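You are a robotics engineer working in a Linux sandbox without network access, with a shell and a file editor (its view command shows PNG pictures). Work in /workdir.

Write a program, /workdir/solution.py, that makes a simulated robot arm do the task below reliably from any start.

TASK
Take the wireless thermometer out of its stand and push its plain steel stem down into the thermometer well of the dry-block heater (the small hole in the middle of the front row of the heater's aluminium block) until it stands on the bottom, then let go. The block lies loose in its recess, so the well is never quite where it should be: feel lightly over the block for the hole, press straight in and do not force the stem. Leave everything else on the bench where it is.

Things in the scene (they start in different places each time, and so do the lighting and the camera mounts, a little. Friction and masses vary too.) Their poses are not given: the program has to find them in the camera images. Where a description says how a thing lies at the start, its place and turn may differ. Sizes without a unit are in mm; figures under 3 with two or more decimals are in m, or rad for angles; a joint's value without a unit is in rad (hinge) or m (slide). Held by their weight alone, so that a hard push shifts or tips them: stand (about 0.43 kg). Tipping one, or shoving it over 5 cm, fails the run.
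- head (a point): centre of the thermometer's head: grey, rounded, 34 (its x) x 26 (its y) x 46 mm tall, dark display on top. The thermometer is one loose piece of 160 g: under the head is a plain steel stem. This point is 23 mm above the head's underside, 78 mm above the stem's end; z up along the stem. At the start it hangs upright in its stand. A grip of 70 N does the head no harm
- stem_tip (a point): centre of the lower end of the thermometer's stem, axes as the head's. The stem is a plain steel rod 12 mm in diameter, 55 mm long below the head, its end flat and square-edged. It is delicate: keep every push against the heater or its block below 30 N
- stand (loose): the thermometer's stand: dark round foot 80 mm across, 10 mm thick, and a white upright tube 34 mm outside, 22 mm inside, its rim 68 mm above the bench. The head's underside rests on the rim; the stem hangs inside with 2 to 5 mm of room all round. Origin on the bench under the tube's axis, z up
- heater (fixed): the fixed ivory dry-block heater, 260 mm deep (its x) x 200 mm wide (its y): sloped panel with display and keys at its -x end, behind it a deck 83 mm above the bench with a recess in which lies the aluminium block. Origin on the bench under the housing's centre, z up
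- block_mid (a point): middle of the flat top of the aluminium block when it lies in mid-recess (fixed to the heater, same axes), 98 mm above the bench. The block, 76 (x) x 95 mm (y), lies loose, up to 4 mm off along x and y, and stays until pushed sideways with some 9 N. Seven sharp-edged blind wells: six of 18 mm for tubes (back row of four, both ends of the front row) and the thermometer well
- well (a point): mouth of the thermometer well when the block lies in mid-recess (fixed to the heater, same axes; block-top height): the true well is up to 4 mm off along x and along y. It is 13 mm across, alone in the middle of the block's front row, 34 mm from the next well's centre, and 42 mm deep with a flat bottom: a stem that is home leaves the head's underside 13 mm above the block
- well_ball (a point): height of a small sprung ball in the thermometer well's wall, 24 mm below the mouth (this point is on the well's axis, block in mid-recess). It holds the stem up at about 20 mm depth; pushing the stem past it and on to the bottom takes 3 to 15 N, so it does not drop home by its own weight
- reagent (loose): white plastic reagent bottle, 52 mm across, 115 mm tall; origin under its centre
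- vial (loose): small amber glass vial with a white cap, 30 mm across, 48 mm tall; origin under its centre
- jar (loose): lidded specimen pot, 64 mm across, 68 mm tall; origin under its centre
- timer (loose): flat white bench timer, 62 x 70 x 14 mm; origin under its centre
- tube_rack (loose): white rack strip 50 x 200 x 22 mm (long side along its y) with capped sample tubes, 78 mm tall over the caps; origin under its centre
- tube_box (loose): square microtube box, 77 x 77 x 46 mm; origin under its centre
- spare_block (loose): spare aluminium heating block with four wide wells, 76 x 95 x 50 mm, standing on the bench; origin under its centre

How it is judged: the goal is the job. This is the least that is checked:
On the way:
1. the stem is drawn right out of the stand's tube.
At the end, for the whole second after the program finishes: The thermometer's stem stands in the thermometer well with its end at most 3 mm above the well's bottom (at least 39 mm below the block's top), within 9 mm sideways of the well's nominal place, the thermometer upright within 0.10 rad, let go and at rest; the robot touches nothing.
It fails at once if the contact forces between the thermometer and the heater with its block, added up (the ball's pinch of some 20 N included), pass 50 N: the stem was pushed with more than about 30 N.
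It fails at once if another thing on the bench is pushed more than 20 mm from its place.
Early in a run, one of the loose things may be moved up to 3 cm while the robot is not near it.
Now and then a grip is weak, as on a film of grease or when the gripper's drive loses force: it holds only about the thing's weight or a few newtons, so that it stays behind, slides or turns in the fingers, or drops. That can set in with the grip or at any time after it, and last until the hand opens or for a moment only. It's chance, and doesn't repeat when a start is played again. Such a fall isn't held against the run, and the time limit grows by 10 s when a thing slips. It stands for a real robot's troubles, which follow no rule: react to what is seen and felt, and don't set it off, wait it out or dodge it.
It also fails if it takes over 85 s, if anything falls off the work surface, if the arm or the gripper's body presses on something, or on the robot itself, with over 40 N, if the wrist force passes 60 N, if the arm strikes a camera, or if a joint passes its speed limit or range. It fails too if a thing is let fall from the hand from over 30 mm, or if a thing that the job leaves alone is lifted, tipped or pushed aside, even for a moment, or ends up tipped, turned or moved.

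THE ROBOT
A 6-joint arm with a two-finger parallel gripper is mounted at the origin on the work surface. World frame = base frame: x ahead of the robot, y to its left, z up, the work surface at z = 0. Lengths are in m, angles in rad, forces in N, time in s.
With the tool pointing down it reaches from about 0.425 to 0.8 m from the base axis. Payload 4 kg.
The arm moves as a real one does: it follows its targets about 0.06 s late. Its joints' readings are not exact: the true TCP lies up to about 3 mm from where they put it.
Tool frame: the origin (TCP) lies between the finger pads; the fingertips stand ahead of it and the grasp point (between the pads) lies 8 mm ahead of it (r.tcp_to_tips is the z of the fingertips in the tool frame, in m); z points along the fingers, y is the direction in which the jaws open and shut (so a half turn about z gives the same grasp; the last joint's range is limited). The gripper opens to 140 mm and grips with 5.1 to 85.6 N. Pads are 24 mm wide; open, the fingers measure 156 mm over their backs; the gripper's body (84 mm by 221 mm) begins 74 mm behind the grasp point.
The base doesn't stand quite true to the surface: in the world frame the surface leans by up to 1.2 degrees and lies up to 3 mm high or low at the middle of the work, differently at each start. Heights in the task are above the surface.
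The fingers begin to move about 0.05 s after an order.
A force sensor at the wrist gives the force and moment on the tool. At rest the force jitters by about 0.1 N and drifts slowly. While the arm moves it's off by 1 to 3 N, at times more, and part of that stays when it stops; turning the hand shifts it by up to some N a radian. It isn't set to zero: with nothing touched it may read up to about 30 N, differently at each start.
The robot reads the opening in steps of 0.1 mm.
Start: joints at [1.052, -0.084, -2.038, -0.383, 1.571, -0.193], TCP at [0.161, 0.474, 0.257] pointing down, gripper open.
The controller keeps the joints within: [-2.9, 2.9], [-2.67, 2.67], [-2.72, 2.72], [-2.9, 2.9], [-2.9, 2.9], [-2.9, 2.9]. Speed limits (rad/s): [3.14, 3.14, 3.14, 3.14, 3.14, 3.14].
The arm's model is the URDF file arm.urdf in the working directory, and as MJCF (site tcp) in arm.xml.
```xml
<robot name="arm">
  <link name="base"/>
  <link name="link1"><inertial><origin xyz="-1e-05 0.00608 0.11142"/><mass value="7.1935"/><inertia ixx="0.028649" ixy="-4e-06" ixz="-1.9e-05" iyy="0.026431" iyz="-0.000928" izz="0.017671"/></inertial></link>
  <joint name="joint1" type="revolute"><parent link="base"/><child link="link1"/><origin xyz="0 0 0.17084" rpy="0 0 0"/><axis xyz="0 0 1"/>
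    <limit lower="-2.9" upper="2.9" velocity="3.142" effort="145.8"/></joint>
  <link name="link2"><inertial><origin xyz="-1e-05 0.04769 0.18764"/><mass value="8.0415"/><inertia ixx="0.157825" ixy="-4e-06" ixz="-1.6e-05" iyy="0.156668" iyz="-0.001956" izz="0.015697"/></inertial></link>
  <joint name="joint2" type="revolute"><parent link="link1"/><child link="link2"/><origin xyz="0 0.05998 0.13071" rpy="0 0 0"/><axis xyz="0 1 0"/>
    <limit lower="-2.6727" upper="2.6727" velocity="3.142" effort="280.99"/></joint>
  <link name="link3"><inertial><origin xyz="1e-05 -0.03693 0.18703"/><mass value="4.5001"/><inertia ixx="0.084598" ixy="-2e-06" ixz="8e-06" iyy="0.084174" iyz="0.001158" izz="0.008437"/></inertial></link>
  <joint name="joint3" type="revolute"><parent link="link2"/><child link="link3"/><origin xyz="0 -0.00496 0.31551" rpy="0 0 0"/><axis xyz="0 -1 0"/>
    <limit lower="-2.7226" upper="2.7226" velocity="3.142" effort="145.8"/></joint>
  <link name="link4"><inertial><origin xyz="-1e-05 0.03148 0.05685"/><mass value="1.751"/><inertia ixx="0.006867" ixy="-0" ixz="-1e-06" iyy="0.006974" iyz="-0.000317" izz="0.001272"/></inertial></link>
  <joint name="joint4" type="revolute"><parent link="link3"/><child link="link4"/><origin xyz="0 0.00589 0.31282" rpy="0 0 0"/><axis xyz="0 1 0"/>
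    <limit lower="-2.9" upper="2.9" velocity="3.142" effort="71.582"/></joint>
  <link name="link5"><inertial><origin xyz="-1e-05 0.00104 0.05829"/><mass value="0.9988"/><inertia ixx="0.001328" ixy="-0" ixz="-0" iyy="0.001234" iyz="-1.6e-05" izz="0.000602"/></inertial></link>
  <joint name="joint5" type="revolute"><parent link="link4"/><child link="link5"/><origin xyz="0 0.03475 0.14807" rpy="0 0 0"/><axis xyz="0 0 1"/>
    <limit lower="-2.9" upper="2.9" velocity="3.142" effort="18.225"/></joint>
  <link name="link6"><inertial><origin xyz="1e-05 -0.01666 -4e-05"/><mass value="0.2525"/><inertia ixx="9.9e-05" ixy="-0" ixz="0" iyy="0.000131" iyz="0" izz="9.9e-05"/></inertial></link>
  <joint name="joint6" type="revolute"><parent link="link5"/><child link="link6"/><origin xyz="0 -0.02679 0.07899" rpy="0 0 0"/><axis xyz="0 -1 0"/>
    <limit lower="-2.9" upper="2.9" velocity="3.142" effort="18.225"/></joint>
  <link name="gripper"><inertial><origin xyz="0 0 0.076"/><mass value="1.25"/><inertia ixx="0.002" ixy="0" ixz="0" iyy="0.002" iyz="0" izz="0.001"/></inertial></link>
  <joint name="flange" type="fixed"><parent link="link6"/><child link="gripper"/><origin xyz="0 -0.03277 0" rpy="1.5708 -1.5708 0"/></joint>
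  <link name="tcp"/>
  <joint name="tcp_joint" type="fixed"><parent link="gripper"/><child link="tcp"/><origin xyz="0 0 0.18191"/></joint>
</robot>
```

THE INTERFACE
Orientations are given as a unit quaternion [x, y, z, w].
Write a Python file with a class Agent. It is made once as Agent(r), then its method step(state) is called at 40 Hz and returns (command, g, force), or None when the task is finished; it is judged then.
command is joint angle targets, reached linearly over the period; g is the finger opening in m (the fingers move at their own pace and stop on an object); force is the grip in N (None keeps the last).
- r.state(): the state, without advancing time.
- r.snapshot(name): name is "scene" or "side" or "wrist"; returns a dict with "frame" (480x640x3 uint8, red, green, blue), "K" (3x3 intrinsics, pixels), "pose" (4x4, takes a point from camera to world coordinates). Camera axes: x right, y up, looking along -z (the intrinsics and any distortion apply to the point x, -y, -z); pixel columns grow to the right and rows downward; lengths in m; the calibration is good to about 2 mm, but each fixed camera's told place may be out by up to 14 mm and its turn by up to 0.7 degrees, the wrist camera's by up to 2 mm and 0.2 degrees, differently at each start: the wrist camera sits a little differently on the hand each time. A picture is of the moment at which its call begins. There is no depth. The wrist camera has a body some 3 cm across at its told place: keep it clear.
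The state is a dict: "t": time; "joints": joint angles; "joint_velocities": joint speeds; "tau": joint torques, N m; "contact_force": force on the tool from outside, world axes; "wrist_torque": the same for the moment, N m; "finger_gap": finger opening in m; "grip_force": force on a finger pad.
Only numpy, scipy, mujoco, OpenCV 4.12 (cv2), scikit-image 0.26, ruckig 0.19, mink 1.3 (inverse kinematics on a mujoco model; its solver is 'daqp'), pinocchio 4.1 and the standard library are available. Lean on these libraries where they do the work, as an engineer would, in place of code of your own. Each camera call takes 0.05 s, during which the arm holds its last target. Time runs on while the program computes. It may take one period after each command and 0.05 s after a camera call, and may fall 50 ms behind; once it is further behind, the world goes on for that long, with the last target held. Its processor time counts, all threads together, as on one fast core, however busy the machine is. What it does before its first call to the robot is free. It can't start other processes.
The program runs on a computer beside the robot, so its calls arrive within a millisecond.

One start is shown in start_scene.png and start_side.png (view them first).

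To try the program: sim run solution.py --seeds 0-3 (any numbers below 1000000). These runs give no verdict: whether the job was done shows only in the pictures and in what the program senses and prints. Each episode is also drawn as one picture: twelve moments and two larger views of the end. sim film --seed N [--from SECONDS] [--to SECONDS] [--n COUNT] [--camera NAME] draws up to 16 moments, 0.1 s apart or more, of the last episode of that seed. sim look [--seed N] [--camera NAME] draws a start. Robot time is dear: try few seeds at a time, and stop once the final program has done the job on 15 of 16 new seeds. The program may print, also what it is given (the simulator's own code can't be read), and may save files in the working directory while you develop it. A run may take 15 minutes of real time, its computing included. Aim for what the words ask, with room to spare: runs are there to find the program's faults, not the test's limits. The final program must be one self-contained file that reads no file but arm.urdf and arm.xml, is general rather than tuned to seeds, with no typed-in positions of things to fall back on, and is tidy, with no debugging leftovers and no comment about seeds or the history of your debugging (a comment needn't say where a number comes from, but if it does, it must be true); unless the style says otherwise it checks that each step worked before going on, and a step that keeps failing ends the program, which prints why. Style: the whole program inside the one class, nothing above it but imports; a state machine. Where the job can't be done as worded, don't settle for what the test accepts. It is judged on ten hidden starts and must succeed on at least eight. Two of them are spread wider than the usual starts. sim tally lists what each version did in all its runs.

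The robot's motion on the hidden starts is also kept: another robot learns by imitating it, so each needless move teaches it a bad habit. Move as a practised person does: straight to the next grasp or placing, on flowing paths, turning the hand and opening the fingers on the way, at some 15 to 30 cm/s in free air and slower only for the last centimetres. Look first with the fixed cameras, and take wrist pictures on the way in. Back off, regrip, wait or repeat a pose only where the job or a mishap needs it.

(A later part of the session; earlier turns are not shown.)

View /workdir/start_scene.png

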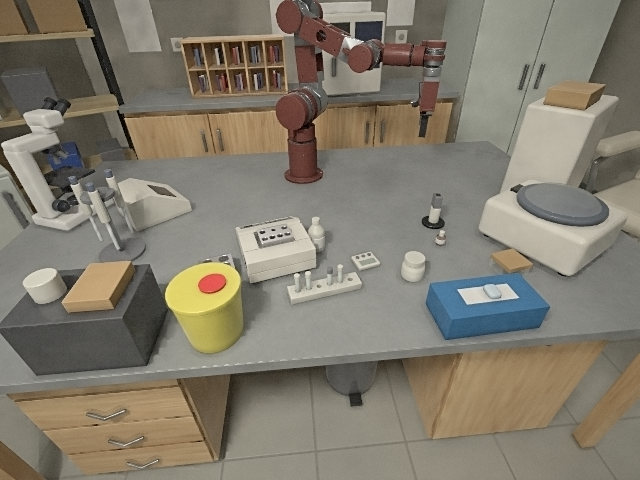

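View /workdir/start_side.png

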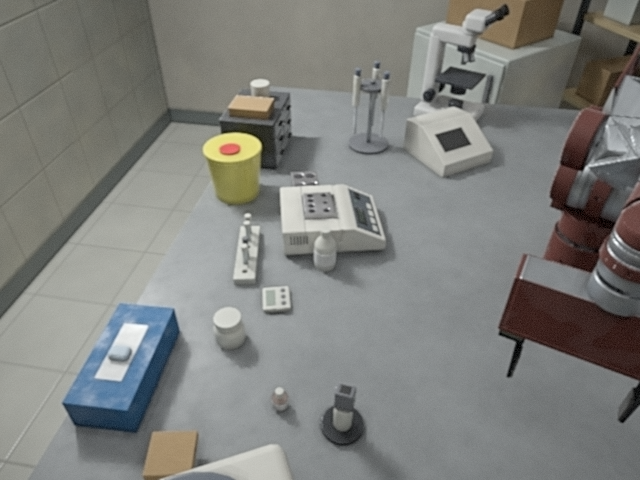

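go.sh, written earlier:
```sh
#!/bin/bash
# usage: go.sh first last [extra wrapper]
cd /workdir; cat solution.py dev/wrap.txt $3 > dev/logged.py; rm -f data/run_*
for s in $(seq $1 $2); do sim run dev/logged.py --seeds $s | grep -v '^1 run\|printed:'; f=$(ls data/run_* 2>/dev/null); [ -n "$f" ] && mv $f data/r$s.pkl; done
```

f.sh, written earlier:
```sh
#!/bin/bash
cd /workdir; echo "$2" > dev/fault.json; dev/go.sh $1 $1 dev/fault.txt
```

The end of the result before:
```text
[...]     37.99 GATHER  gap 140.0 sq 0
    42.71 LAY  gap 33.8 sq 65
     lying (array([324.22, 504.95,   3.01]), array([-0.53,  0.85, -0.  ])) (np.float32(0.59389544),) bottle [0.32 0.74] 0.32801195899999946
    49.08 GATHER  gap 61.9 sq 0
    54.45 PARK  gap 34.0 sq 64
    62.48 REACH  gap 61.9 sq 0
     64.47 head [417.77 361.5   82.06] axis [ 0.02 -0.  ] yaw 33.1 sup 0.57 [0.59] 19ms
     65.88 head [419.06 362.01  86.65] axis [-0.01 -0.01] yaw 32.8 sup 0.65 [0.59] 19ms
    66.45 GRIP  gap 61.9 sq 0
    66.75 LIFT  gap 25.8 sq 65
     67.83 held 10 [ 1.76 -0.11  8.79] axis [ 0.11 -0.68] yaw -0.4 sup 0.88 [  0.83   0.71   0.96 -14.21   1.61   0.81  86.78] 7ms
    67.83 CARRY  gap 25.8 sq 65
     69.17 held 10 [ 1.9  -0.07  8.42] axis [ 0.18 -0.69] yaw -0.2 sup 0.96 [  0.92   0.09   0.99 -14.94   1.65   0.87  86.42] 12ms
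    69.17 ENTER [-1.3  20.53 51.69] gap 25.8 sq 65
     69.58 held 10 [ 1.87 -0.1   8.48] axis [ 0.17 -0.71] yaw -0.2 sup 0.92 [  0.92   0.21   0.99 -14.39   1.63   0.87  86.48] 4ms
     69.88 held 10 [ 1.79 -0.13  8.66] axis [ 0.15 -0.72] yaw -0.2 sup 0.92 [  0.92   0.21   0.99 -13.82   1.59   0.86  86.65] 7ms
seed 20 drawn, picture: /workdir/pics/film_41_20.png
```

```bash
cd /workdir && cat -n solution.py | sed -n 1,560p
```

```bash
cd /workdir && cat -n solution.py | sed -n 561,1250p
```

```bash
cd /workdir && cat dev/go.sh dev/wrap.txt dev/f.sh dev/fault.txt dev/ed.py dev/off.py dev/pl.py; ls data pics | head -100
```

```text
     1	import itertools
     2	
     3	import cv2
     4	import mink
     5	import mujoco
     6	import numpy as np
     7	import ruckig
     8	from numpy.lib.stride_tricks import sliding_window_view
     9	from scipy.spatial.transform import Rotation
    10	
    11	
    12	class Agent:
    13	    """Moves the thermometer from its stand into the well of the dry-block heater.
    14	
    15	    A state machine. Each state is a generator that yields once per control period and
    16	    returns the name of the next state. The usual way through is
    17	
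    18	        LOOK > REACH > GRIP > LIFT > CARRY > ENTER > PRESS > RELEASE > DONE
    19	
    20	    with FEEL between ENTER and PRESS if the stem lands beside the hole. After a slip, PARK
    21	    stands the thermometer in its stand for a fresh grip and REGRIP renews the grip in the
    22	    well; after a drop, SEEK finds it, GATHER picks it up and LAY moves it to a clear place
    23	    if it must be gripped anew to be stood up.
    24	
    25	    Poses are 4x4 matrices. The thermometer's frame is at the head's centre and the block's
    26	    at the mouth of the well, both with z up. The stem's tip and the well are measured with
    27	    the same wrist camera, so the camera's and the arm's offsets cancel.
    28	    """
    29	
    30	    DT = 0.025
    31	    START = np.array([1.052, -0.084, -2.038, -0.383, 1.571, -0.193])
    32	    UP = np.array([0.0, 0.0, 1.0])
    33	    FLIP = np.diag([1.0, -1.0, -1.0, 1.0])  # from an upright frame to the hand pointing down
    34	
    35	    HEAD = np.array([0.017, 0.013, 0.023])  # half sizes
    36	    TIP = np.array([0.0, 0.0, -0.078])
    37	    STEM_RADIUS = 0.006
    38	    HEAD_IN_STAND = 0.091
    39	    LOW_THINGS = 0.078  # no loose thing but the bottle is taller
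    40	    BLOCK_TOP = 0.098
    41	    WELL_DEPTH = 0.042
    42	    WELL_TO_MID = 0.0185
    43	    TUBE_WELLS = ((0.0, 0.034), (0.0, -0.034),
    44	                  (0.037, 0.034), (0.037, 0.0115), (0.037, -0.0115), (0.037, -0.034))
    45	
    46	    GRASP = np.array([0.002, 0.0, 0.008])  # the head's centre in the hand, its display in view
    47	    OPEN = 0.062
    48	    GRIP = 65.0
    49	    CARRY_HEIGHT = 0.150  # of the stem's tip: clears the reagent bottle
    50	    HIGH = 0.25           # of the hand, when it looks around or turns over
    51	    FAST = 0.28
    52	    MAX_PUSH = 19.0
    53	    STATE_TIME = 25.0
    54	
    55	    EITHER, DARK_INSIDE = range(2)  # kinds of edge
    56	
    57	    class Failure(Exception):
    58	        """The job cannot go on."""
    59	
    60	    def __init__(self, r):
    61	        cv2.setNumThreads(1)
    62	        self.r = r
    63	        model = mujoco.MjModel.from_xml_path("arm.xml")
    64	        self.commanded, self.scratch = mink.Configuration(model), mink.Configuration(model)
    65	        self.ik_task = mink.FrameTask("tcp", "site", position_cost=1.0, orientation_cost=0.3)
    66	        self.ik_limits = [mink.ConfigurationLimit(model, min_distance_from_limits=0.04),
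    67	                          mink.VelocityLimit(model, {model.joint(i).name: 2.0 for i in range(6)})]
    68	        # The hand's height is planned apart from x, y, yaw and tilt, so that moves can overlap.
    69	        self.across, self.height = ruckig.InputParameter(5), ruckig.InputParameter(1)
    70	        self.planners = [(ruckig.Ruckig(n, self.DT), plan, ruckig.OutputParameter(n))
    71	                         for n, plan in ((5, self.across), (1, self.height))]
    72	        self._build_models()
    73	        self.states = {"LOOK": self._look, "REACH": self._reach, "GRIP": self._grip, "LIFT": self._lift,
    74	                       "CARRY": self._carry, "ENTER": self._enter, "FEEL": self._feel, "PRESS": self._press,
    75	                       "RELEASE": self._release, "REGRIP": self._regrip, "PARK": self._park,
    76	                       "SEEK": self._seek, "GATHER": self._gather, "LAY": self._lay}
    77	        self.state, self.running, self.since = None, None, 0.0
    78	        self.setbacks = {}
    79	        self.forces, self.tare = [], np.zeros(3)
    80	        self.opening, self.hurry = self.OPEN, False
    81	        self.stand = self.head = self.block = self.bottle = self.entry_yaw = None
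    82	        self.overview = self.bare = self.eye = None
    83	        self.held, self.tops, self.tip_clarity = None, [], 0.0  # the thermometer's pose in the hand, and its evidence
    84	        self.carrying = self.in_well = self.bottomed = False
    85	
    86	    # ---------------------------------------------------------------- the state machine
    87	
    88	    def step(self, state):
    89	        self._sense(state)
    90	        try:
    91	            if self.state is None:
    92	                # The waiting arm sags below its start; taking over from the sagged joints would make it dip again.
    93	                self.commanded.update(np.clip(self.START, state["joints"] - 0.015, state["joints"] + 0.015))
    94	                self._hold(self._tcp(self.commanded.q))
    95	                self._switch("LOOK")
    96	            elif self.carrying and self.gap < 1.5 * self.HEAD[1]:
    97	                self.carrying = False
    98	                self._setback("the thermometer left the fingers")
    99	                self._switch("SEEK")
   100	            elif self.t - self.since > self.STATE_TIME:
   101	                raise self.Failure("the step does not come to an end")
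   102	            while True:
   103	                try:
   104	                    next(self.running)
   105	                    return self._advance(), self.opening, self.GRIP
   106	                except StopIteration as result:
   107	                    if result.value == "DONE":
   108	                        print(f"Done at {self.t:.1f} s: the thermometer stands on the bottom of the well.")
   109	                        return None
   110	                    self._switch(result.value)
   111	        except self.Failure as why:
   112	            print(f"Gave up in {self.state} at {self.t:.1f} s: {why}.")
   113	            return None
   114	
   115	    def _sense(self, state):
   116	        self.t, self.gap, self.squeeze = state["t"], state["finger_gap"], state["grip_force"]
   117	        self.hand = self._tcp(state["joints"])
   118	        self.forces = self.forces[-5:] + [np.array(state["contact_force"])]
   119	
   120	    def _switch(self, state):
   121	        self.state, self.running, self.since = state, self.states[state](), self.t
   122	
   123	    def _setback(self, why, allowed=3):
   124	        """Notes a mishap; one that keeps coming back ends the program."""
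   125	        self.setbacks[why] = self.setbacks.get(why, 0) + 1
   126	        if self.setbacks[why] > allowed:
   127	            raise self.Failure(f"{why}, {allowed + 1} times")
   128	        print(f"{self.t:.1f} s: {why}")
   129	
   130	    # ---------------------------------------------------------------- states of the usual way
   131	
   132	    def _look(self):
   133	        """Rough poses of the thermometer and the heater from the two fixed cameras."""
   134	        views = [self._picture(camera) for camera in ("side", "scene")]
   135	        place, _ = self._locate(views, self.stand_pairs, 0.004, 0.35)
   136	        score, top, yaw = self._match(views[:1], self.head_top, np.arange(16) * np.pi / 16, place,
   137	                                      self.HEAD_IN_STAND + self.HEAD[2], 0.03, 0.0015)
   138	        place, yaw = (top[:2], yaw) if score > 0.5 else (place, self._bearing(place))
   139	        self.stand = self._upright([*place, 0.0], self._outward(yaw, place))
   140	        self.head = self._raised(self.stand, self.HEAD_IN_STAND)
   141	        mid, yaw = self._locate(views, self.heater_pairs, 0.008, 0.25, np.arange(24) * np.pi / 12)
   142	        self.block = (self._upright([*mid, self.BLOCK_TOP], self._outward(yaw, mid))
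   143	                      @ self._shift([-self.WELL_TO_MID, 0, 0, 0, 0, 0]))
   144	        self.overview = views
   145	        yield
   146	        return "REACH"
   147	
   148	    def _reach(self):
   149	        """To the head in its stand, steered by two wrist pictures as the hand slows down above it."""
   150	        self.opening = self.OPEN
   151	        above = 0.06
   152	        for distance, height_spread in ((0.028, 0.001), (0.003, 0.006)):
   153	            self._aim(self._grasp_pose(above), self.FAST, trail=0.25)
   154	            yield
   155	            yield from self._until(lambda: self._to_go() < distance and self.hand[2, 3] < self.goal[2, 3] + 0.04)
   156	            head = self._find_head((yield from self._passing_picture()), height_spread)
   157	            if head is not None:
   158	                self.head, above = head, 0.04
   159	        if head is None:
   160	            self._setback("the thermometer is not seen in its stand")
   161	            yield from self._travel(self._raised(self.goal, self.HIGH - self.goal[2, 3]), self.FAST)
   162	            return "LOOK"
   163	        if np.linalg.norm((self._grasp_pose(0.0) - self.goal)[:2, 3]) > 0.012:
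   164	            self._setback("the stand is not where it was seen")
   165	            return "REACH"
   166	        if not (yield from self._travel(self._grasp_pose(0.0), 0.15, limit=10.0)):
   167	            self._setback("the fingers met something on the way down")
   168	            yield from self._travel(self._raised(self.hand, 0.05), 0.15)
   169	            return "REACH"
   170	        return "GRIP"
   171	
   172	    def _grip(self):
   173	        """Closes on the upright head, in the stand or in the well."""
   174	        gripped = yield from self._close(self.head, (2 * self.HEAD[1],))
   175	        if gripped:
   176	            self.held[:3, :3] = self.FLIP[:3, :3]
   177	            return "PRESS" if self.in_well else "LIFT"
   178	        self._setback("the grip did not take")
   179	        yield from self._let_go()
   180	        return "REGRIP" if self.in_well else "REACH"
   181	
   182	    def _lift(self):
   183	        """Straight up out of the tube and off towards the heater, with a look at the stem over the bare bench."""
   184	        rim, gripped = self.head[2, 3] - self.HEAD[2], self.held
   185	        self._aim(self._raised(self.goal, self.CARRY_HEIGHT - self._tip()[2]), 0.22)
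   186	        yield from self._until(lambda: self._tip()[2] > rim + 0.005)
   187	        square = self._yaw(self.block)
   188	        self.entry_yaw = square + np.clip(self._wrap(self._yaw(self.hand) - square), -0.1, 0.1)
   189	        self._aim(self._over_well(self.CARRY_HEIGHT - self.BLOCK_TOP), 0.14, rise=0.22)
   190	        yield from self._until(lambda: self._tip()[2] > rim + 0.06 and self._clear_of_stand())
   191	        self._watch_grip((yield from self._passing_picture()), tip_in_the_clear=True)
   192	        if self.held[2, 3] - gripped[2, 3] > 0.007:
   193	            self._setback("the thermometer slid in the fingers as it was lifted")
   194	            return "PARK"
   195	        return "CARRY"
   196	
   197	    def _carry(self):
   198	        """Over to the heater, finding the block as the hand slows down and starts to sink."""
   199	        self._aim(self._over_well(self.CARRY_HEIGHT - self.BLOCK_TOP), self.FAST)
   200	        yield
   201	        yield from self._until(lambda: self._to_go() < 0.06)
   202	        self._sink(0.04 if self._depth() < -0.04 else 0.0)
   203	        yield from self._until(lambda: self._to_go() < 0.028)
   204	        view = yield from self._passing_picture()
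   205	        seen, _ = self._watch_grip(view, tip_in_the_clear=self._to_go() > 0.012)
   206	        block = self._find_block(view, 0.07, roughly=True)
   207	        if block is None or not seen:
   208	            yield from self._travel(self._over_well(0.07), 0.15)
   209	            view = self._picture("wrist")
   210	            seen, _ = self._watch_grip(view, tip_in_the_clear=True)
   211	            block = self._find_block(view, 0.12, all_round=True)
   212	        if block is None or not seen:
   213	            self._setback("the block is not seen" if block is None else "the head is not seen in the hand", allowed=2)
   214	            return "CARRY"
   215	        self.block = block
   216	        return "ENTER"
   217	
   218	    def _enter(self):
   219	        """Down a funnel into the well: ever slower, and never lower than the aim allows."""
   220	        looks, trim, touch = [0.030, 0.009], np.zeros(2), 7.0
   221	        self._zero()
   222	        while self._depth() < 0.005:
   223	            height = -self._depth()
   224	            pose = self._over_well(height)
   225	            off = (self._apply(pose @ self.held, self.TIP) - self._tip())[:2]
   226	            if self._force()[2] > touch:
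   227	                return "FEEL"
   228	            if looks and height < looks[0] and np.linalg.norm(off) < 0.003:
   229	                looks.pop(0)
   230	                if not looks:
   231	                    self._zero()
   232	                    touch = 2.5
   233	                view = yield from self._passing_picture()
   234	                seen, _ = self._watch_grip(view)
   235	                block = self._find_block(view, 0.01 if looks else 0.0)
   236	                if block is None or not seen:
   237	                    self._setback("the close look at the stem and the well failed")
   238	                    return (yield from self._back_off("CARRY"))
   239	                self.block = block
   240	            elif height > 0 and np.linalg.norm((pose - self._planned())[:2, 3] + trim) < 0.0004:
   241	                trim = np.clip(trim + 0.08 * off, -0.001, 0.001)  # takes out the arm's tracking error
   242	            pose[:2, 3] += trim
   243	            floor = min(0.025, 3 * np.linalg.norm(off))
   244	            aimed = not looks and (np.linalg.norm(off) < 0.0004 or not 0.0015 < height < 0.004)
   245	            self._aim(pose, self.FAST)
   246	            self._sink(np.clip(2.4 * (height - floor), 0.013 if aimed and floor < 0.006 else -0.05, 0.08))
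   247	            yield
   248	        return "PRESS"
   249	
   250	    def _feel(self):
   251	        """Slides the stem lightly over the block, in a spiral, until it sinks into the hole."""
   252	        self._hold(self._raised(self.hand, -0.0004))
   253	        _, slipped = self._watch_grip(self._picture("wrist"))
   254	        top, pose = self._depth(), self._planned()
   255	        if not slipped:
   256	            # The touch gives the tip's true height, and so its true place on the camera's line of sight.
   257	            sight = self._tip() - self._apply(self.hand, self.eye)
   258	            lead = (sight / sight[2] * np.clip(top, -0.003, 0.003))[:2]
   259	            spiral, angle, pitch = np.zeros(2), 0.0, 0.0007 / (2 * np.pi)
   260	            while self._depth() < top + 0.004 and pitch * angle < 0.0035 and self.t < self.since + 16:
< truncated lines 261-298 >
... 0
   299	            stopped = depth - depths[-2] < 0.0002 and push > min(max(drag, default=12.0) + 4, self.MAX_PUSH - 2)
   300	            self.bottomed = stopped and depth > self.WELL_DEPTH - 0.005
   301	            depths.append(depth)
   302	            cruise = np.interp(self.WELL_DEPTH - depth, [0.003, 0.011], [0.009, 0.035])
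   303	            speed = min(speed + 0.003, cruise, 0.002 * (self.MAX_PUSH - push))
   304	            pose[:3, 3] += self.DT * (0.001 * (force - push * axis) - speed * axis)
   305	            self._hold(pose)
   306	            yield
   307	        self._hold(self.hand)
   308	        self.in_well = self._depth() > 0.008
   309	        if not self.in_well:
   310	            self._setback("the stem stuck in the mouth of the well")
   311	            return (yield from self._back_off("PARK"))
   312	        return "RELEASE"
   313	
   314	    def _release(self):
   315	        """Lets go, draws the hand off upwards and checks that the thermometer stays home."""
   316	        self.head = self.hand @ self.held
   317	        yield from self._let_go()
   318	        if not self.bottomed:
   319	            self._setback("the stem stopped short of the bottom")
   320	            return "REGRIP"
   321	        yield from self._travel(self._raised(self.hand, 0.055), 0.18)
   322	        head = self._find_in_well(self._picture("wrist"))
   323	        if head is None or self._depth(head) < self.WELL_DEPTH - 0.007:
   324	            self._setback("the thermometer is not seen to be home")
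   325	            return "REGRIP"
   326	        return "DONE"
   327	
   328	    # ---------------------------------------------------------------- states for mishaps
   329	
   330	    def _regrip(self):
   331	        """Takes a fresh grip on the thermometer that stands in the well."""
   332	        self.opening = self.OPEN
   333	        self.head = self._upright(self.block[:3, 3], self._yaw(self.head))
   334	        self.head[2, 3] += -self.TIP[2] - 0.020
   335	        yield from self._travel(self._grasp_pose(0.005), 0.12)
   336	        head = self._find_in_well(self._picture("wrist"))
   337	        if head is None:
   338	            self._setback("the thermometer is not seen in the well")
   339	            self.in_well = False
   340	            return "SEEK"
   341	        self.head = head
   342	        yield from self._travel(self._grasp_pose(0.0), 0.1, limit=10.0)
   343	        self._zero()
   344	        return "GRIP"
   345	
   346	    def _park(self):
   347	        """Stands the thermometer in its stand, however it lies in the hand, and lets go."""
   348	        mouth = self._raised(self.stand, self.HEAD_IN_STAND - self.HEAD[2])
   349	        if np.linalg.norm((self._tip() - mouth[:3, 3])[:2]) < 0.01:
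   350	            over = self._raised(self.goal, mouth[2, 3] + 0.01 - self._apply(self.goal @ self.held, self.TIP)[2])
   351	        else:
   352	            over = self._parking_pose(mouth)
   353	            yield from self._cross_to(over)
   354	        offsets = [(0.0, 0.0)] + [(0.006 * np.cos(a), 0.006 * np.sin(a)) for a in np.arange(6) * np.pi / 3]
   355	        for offset in offsets:
   356	            above = over.copy()
   357	            above[:2, 3] += offset
   358	            if self._tip()[2] > mouth[2, 3] - 0.005:
   359	                yield from self._travel(above, 0.1, limit=6.0)
   360	                if not (yield from self._travel(self._raised(above, -0.022), 0.015, limit=2.5)):
   361	                    yield from self._travel(self._raised(self.hand, 0.005), 0.05)
   362	                    continue
   363	            if (yield from self._travel(self._raised(above, -0.055), 0.05, limit=5.0)):
   364	                yield from self._travel(self._raised(above, -0.069), 0.015, limit=2.5)
   365	            yield from self._let_go()
   366	            self.head = self._raised(self.stand, self.HEAD_IN_STAND)
   367	            yield from self._travel(self._raised(self.hand, 0.07), 0.2)
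   368	            return "REACH"
   369	        raise self.Failure("the stem does not go into the stand")
   370	
   371	    def _seek(self):
   372	        """Finds the thermometer that has left the hand: in its stand, in the well or lying."""
   373	        self.opening = self.OPEN
   374	        tip = self._tip()
   375	        if np.linalg.norm(tip[:2] - self.stand[:2, 3]) < 0.02:
   376	            self._aim(self._grasp_pose(0.07), 0.2)
   377	            yield from self._until(self._arrived)
   378	            if self._find_head(self._picture("wrist")) is not None:
   379	                return "REACH"
   380	        elif self.in_well or np.linalg.norm(tip - self.block[:3, 3]) < 0.03:
   381	            self.head = self._upright(self.block[:3, 3], self._yaw(self.hand))
   382	            yield from self._until(lambda: self.gap > 0.04)
   383	            if self._find_in_well(self._picture("wrist")) is not None:
   384	                self.in_well = True
   385	                return "REGRIP"
   386	        self.opening = 0.14
   387	        spot = tip[:2] + 0.5 * np.array(self.across.current_velocity[:2])
   388	        yaw = self._yaw(self._planned())
   389	        views = []
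   390	        for side in (1, -1):
   391	            pose = self._upright([*spot, self.HIGH], yaw) @ self.FLIP @ self._shift([-0.03, 0.05 * side, 0, 0, 0, 0])
   392	            if self.hand[2, 3] < 0.2:
   393	                self._aim(self._raised(self.hand, self.HIGH - self.hand[2, 3]), 0.2)
   394	                yield from self._until(lambda: self.hand[2, 3] > 0.2)
   395	            yield from self._travel(pose, self.FAST)
   396	            views.append(self._picture("wrist"))
   397	        for view in views:
   398	            block = self._find_block(view, 0.05)
   399	            self.block = self.block if block is None else block
   400	        self.bottle = self._find_bottle(views, spot)
   401	        head = self._find_lying(views, spot)
   402	        if head is None:
   403	            self._setback("the fallen thermometer is not found", allowed=1)
   404	            return "SEEK"
   405	        self.head = head
   406	        return "GATHER"
   407	
   408	    def _gather(self):
   409	        """Picks up the lying thermometer: at a slant if there is room, so that it can be stood up."""
   410	        self.opening = 0.056
   411	        grasp = self._slanted_grasp(self.head)
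   412	        slanted = grasp is not None
   413	        if not slanted:
   414	            grasp = self._safest_grasp(self.head)
   415	        yield from self._cross_to(self._raised(grasp, 0.014))
   416	        touched = not (yield from self._travel(self._raised(grasp, -0.010), 0.015, limit=3.0))
   417	        surface = self._apply(self.hand, np.array([[x, 0, self.r.tcp_to_tips] for x in (-0.012, 0.012)]))[:, 2].min()
   418	        if touched:
   419	            yield from self._travel(self._raised(self.hand, 0.003), 0.03)
   420	        if not (yield from self._close(self.head, 2 * self.HEAD[:2])):
   421	            self._setback("the lying thermometer was missed", allowed=2)
   422	            yield from self._let_go()
   423	            return "SEEK"
   424	        if touched:  # the fingertips have measured the height, and the grip tells which side is down
   425	            self.head[2, 3] = surface + self.HEAD[0] + self.HEAD[1] - self.gap / 2
   426	            self.held = np.linalg.inv(self.hand) @ self.head
   427	        return "PARK" if slanted else "LAY"
   428	
   429	    def _lay(self):
   430	        """Lays the thermometer on a clear part of the bench, where it can be gripped at a slant."""
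   431	        down = self._laying_pose()
   432	        yield from self._cross_to(self._raised(down, 0.02))
   433	        yield from self._travel(self._raised(down, -0.02), 0.015, limit=3.0)
   434	        place = (self.hand @ self.held)[:2, 3]
   435	        yield from self._let_go()
   436	        views = []
   437	        for rise in (0.07, 0.13):
   438	            yield from self._travel(self._raised(down, rise), 0.2)
   439	            views.append(self._picture("wrist"))
   440	        head = self._find_lying(views, place, radius=0.04)
   441	        if head is None:
   442	            self._setback("the thermometer is not seen where it was laid")
   443	            return "SEEK"
   444	        self.head = head
   445	        return "GATHER"
   446	
   447	    # ---------------------------------------------------------------- actions shared by states
   448	
   449	    @staticmethod
   450	    def _until(done):
   451	        while not done():
   452	            yield
   453	
   454	    def _travel(self, pose, speed, limit=np.inf):
   455	        """Moves to a pose. Returns False if a force over the limit stopped the hand."""
   456	        self._zero()
   457	        self._aim(pose, speed)
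   458	        while not self._arrived():
   459	            if np.linalg.norm(self._force()) > limit:
   460	                self._hold(self.hand)
   461	                return False
   462	            yield
   463	        return True
   464	
   465	    def _cross_to(self, pose):
   466	        """Up, over everything on the bench, and down to a pose."""
   467	        self._aim(self._raised(self._planned(), self.HIGH - self._planned()[2, 3]), 0.2)
   468	        yield from self._until(lambda: self.hand[2, 3] > self.HIGH - 0.06)
   469	        self._aim(self._raised(pose, self.HIGH - pose[2, 3]), self.FAST)
   470	        yield from self._until(lambda: self._to_go() < 0.008)
   471	        if not (yield from self._travel(pose, 0.15, limit=12.0)):
   472	            raise self.Failure("the hand met something on the way down")
   473	
   474	    def _back_off(self, next_state):
   475	        """Lifts the stem clear of the block."""
   476	        self._aim(self._raised(self.hand, self._depth() + 0.04), 0.12)
   477	        yield from self._until(lambda: self._depth() < -0.025)
   478	        return next_state
   479	
   480	    def _close(self, head, widths):
   481	        """Closes the fingers. Returns whether they hold the head firmly."""
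   482	        self.opening = 0.0
   483	        until = self.t + 0.8
   484	        yield from self._until(lambda: self.squeeze > 0.7 * self.GRIP or self.t > until)
   485	        yield
   486	        self.held, self.tops = np.linalg.inv(self.hand) @ head, []
   487	        self.carrying = self.squeeze > 0.5 * self.GRIP and np.abs(np.subtract(widths, self.gap)).min() < 0.003
   488	        return self.carrying
   489	
   490	    def _let_go(self):
   491	        self.carrying, self.opening = False, self.OPEN
   492	        width = min(self.gap + 0.012, self.OPEN - 0.002)
   493	        yield from self._until(lambda: self.gap > width)
   494	
   495	    def _zero(self):
   496	        self.tare = np.mean(self.forces, axis=0)
   497	
   498	    def _force(self):
   499	        return np.mean(self.forces[-2:], axis=0) - self.tare
   500	
   501	    def _tip(self):
   502	        return self._apply(self.hand @ self.held, self.TIP)
   503	
   504	    def _depth(self, head=None):
   505	        """How far the stem's tip is below the block's top."""
   506	        tip = self._tip() if head is None else self._apply(head, self.TIP)
   507	        return (self.block[:3, 3] - tip) @ self.block[:3, 2]
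   508	
   509	    # ---------------------------------------------------------------- where the hand should be
   510	
   511	    def _grasp_pose(self, above):
   512	        pose = self._upright(self.head[:3, 3], self._yaw(self.head)) @ self.FLIP
   513	        return self._raised(pose @ self._shift([*-self.GRASP, 0, 0, 0]), above)
   514	
   515	    def _stem_over(self, mouth, yaw, above):
   516	        """The hand's pose that puts the stem on the axis of a hole, its tip a distance above it."""
   517	        pose = self._upright(mouth[:3, 3], yaw) @ self.FLIP
   518	        turn = Rotation.align_vectors(mouth[:3, 2], pose[:3, :3] @ self.held[:3, 2])[0]
   519	        pose[:3, :3] = turn.as_matrix() @ pose[:3, :3]
   520	        pose[:3, 3] += above * mouth[:3, 2] - pose[:3, :3] @ self._apply(self.held, self.TIP)
   521	        return pose
   522	
   523	    def _over_well(self, above):
   524	        return self._stem_over(self.block, self.entry_yaw, above)
   525	
   526	    def _clear_of_stand(self):
   527	        """Whether the wrist camera sees the stem's tip against the bench rather than against the stand."""
   528	        tip, eye = self._tip(), self._apply(self.hand, self.eye)
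   529	        behind = [tip + (tip - eye) * (z - tip[2]) / (tip - eye)[2] for z in (0.0, self.HEAD_IN_STAND - self.HEAD[2])]
   530	        return np.all(np.linalg.norm((behind - self.stand[:3, 3])[:, :2], axis=1) > [0.052, 0.027])
   531	
   532	    def _parking_pose(self, mouth):
   533	        """A pose with the stem just over the stand's tube and the hand on a side where there is room."""
   534	        yaws = self.across.current_position[2] + np.arange(12) * np.pi / 6
   535	        poses = sorted((self._stem_over(mouth, yaw, 0.01) for yaw in yaws), key=lambda pose: self._turn_to(pose)
   536	                       - 20 * min(self._bare_bench(self._apply(pose, np.array([[0, 0, -0.14]])))[0], 0.08))
   537	        for pose in poses:
   538	            if self._room(self._raised(pose, -0.065)) > 0.005 and self._reachable(self._raised(pose, -0.065)):
   539	                return pose
   540	        raise self.Failure("the stand cannot be reached with this grip")
   541	
   542	    def _lying_grasps(self, head, slant, along=0.0):
   543	        """The two grasps across a lying head that lean towards its top by a slant, the nearer turn first."""
   544	        stem = -head[:3, 2]
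   545	        ahead = np.sin(slant) * stem - np.cos(slant) * self.UP
   546	        lowest = 0.011 * np.cos(slant) + 0.012 * abs(np.sin(slant))  # corner of a pad below the grasp point
   547	        place = head[:3, 3] + along * stem + (lowest - 0.011) * self.UP - self.GRASP[2] * ahead
   548	        return sorted((np.vstack([np.column_stack([np.cross(jaws, ahead), jaws, ahead, place]), [0, 0, 0, 1]])
   549	                       for jaws in np.cross(self.UP, stem) * [[1], [-1]]), key=self._turn_to)
   550	
   551	    def _slanted_grasp(self, head):
   552	        """A grasp from which the thermometer can be stood up, or None."""
   553	        if head[2, 3] > self.stand[2, 3] + 0.035:
   554	            return None
   555	        return next((pose for pose in self._lying_grasps(head, np.pi / 4)
   556	                     if self._room(pose) > 0.008 and self._reachable(pose)), None)
   557	
   558	    def _safest_grasp(self, head):
   559	        """The grasp on the lying head that keeps the hand best clear of the things around."""
   560	        options = [(self._room(pose), 0.006 * abs(slant) + 0.1 * along, pose)
```

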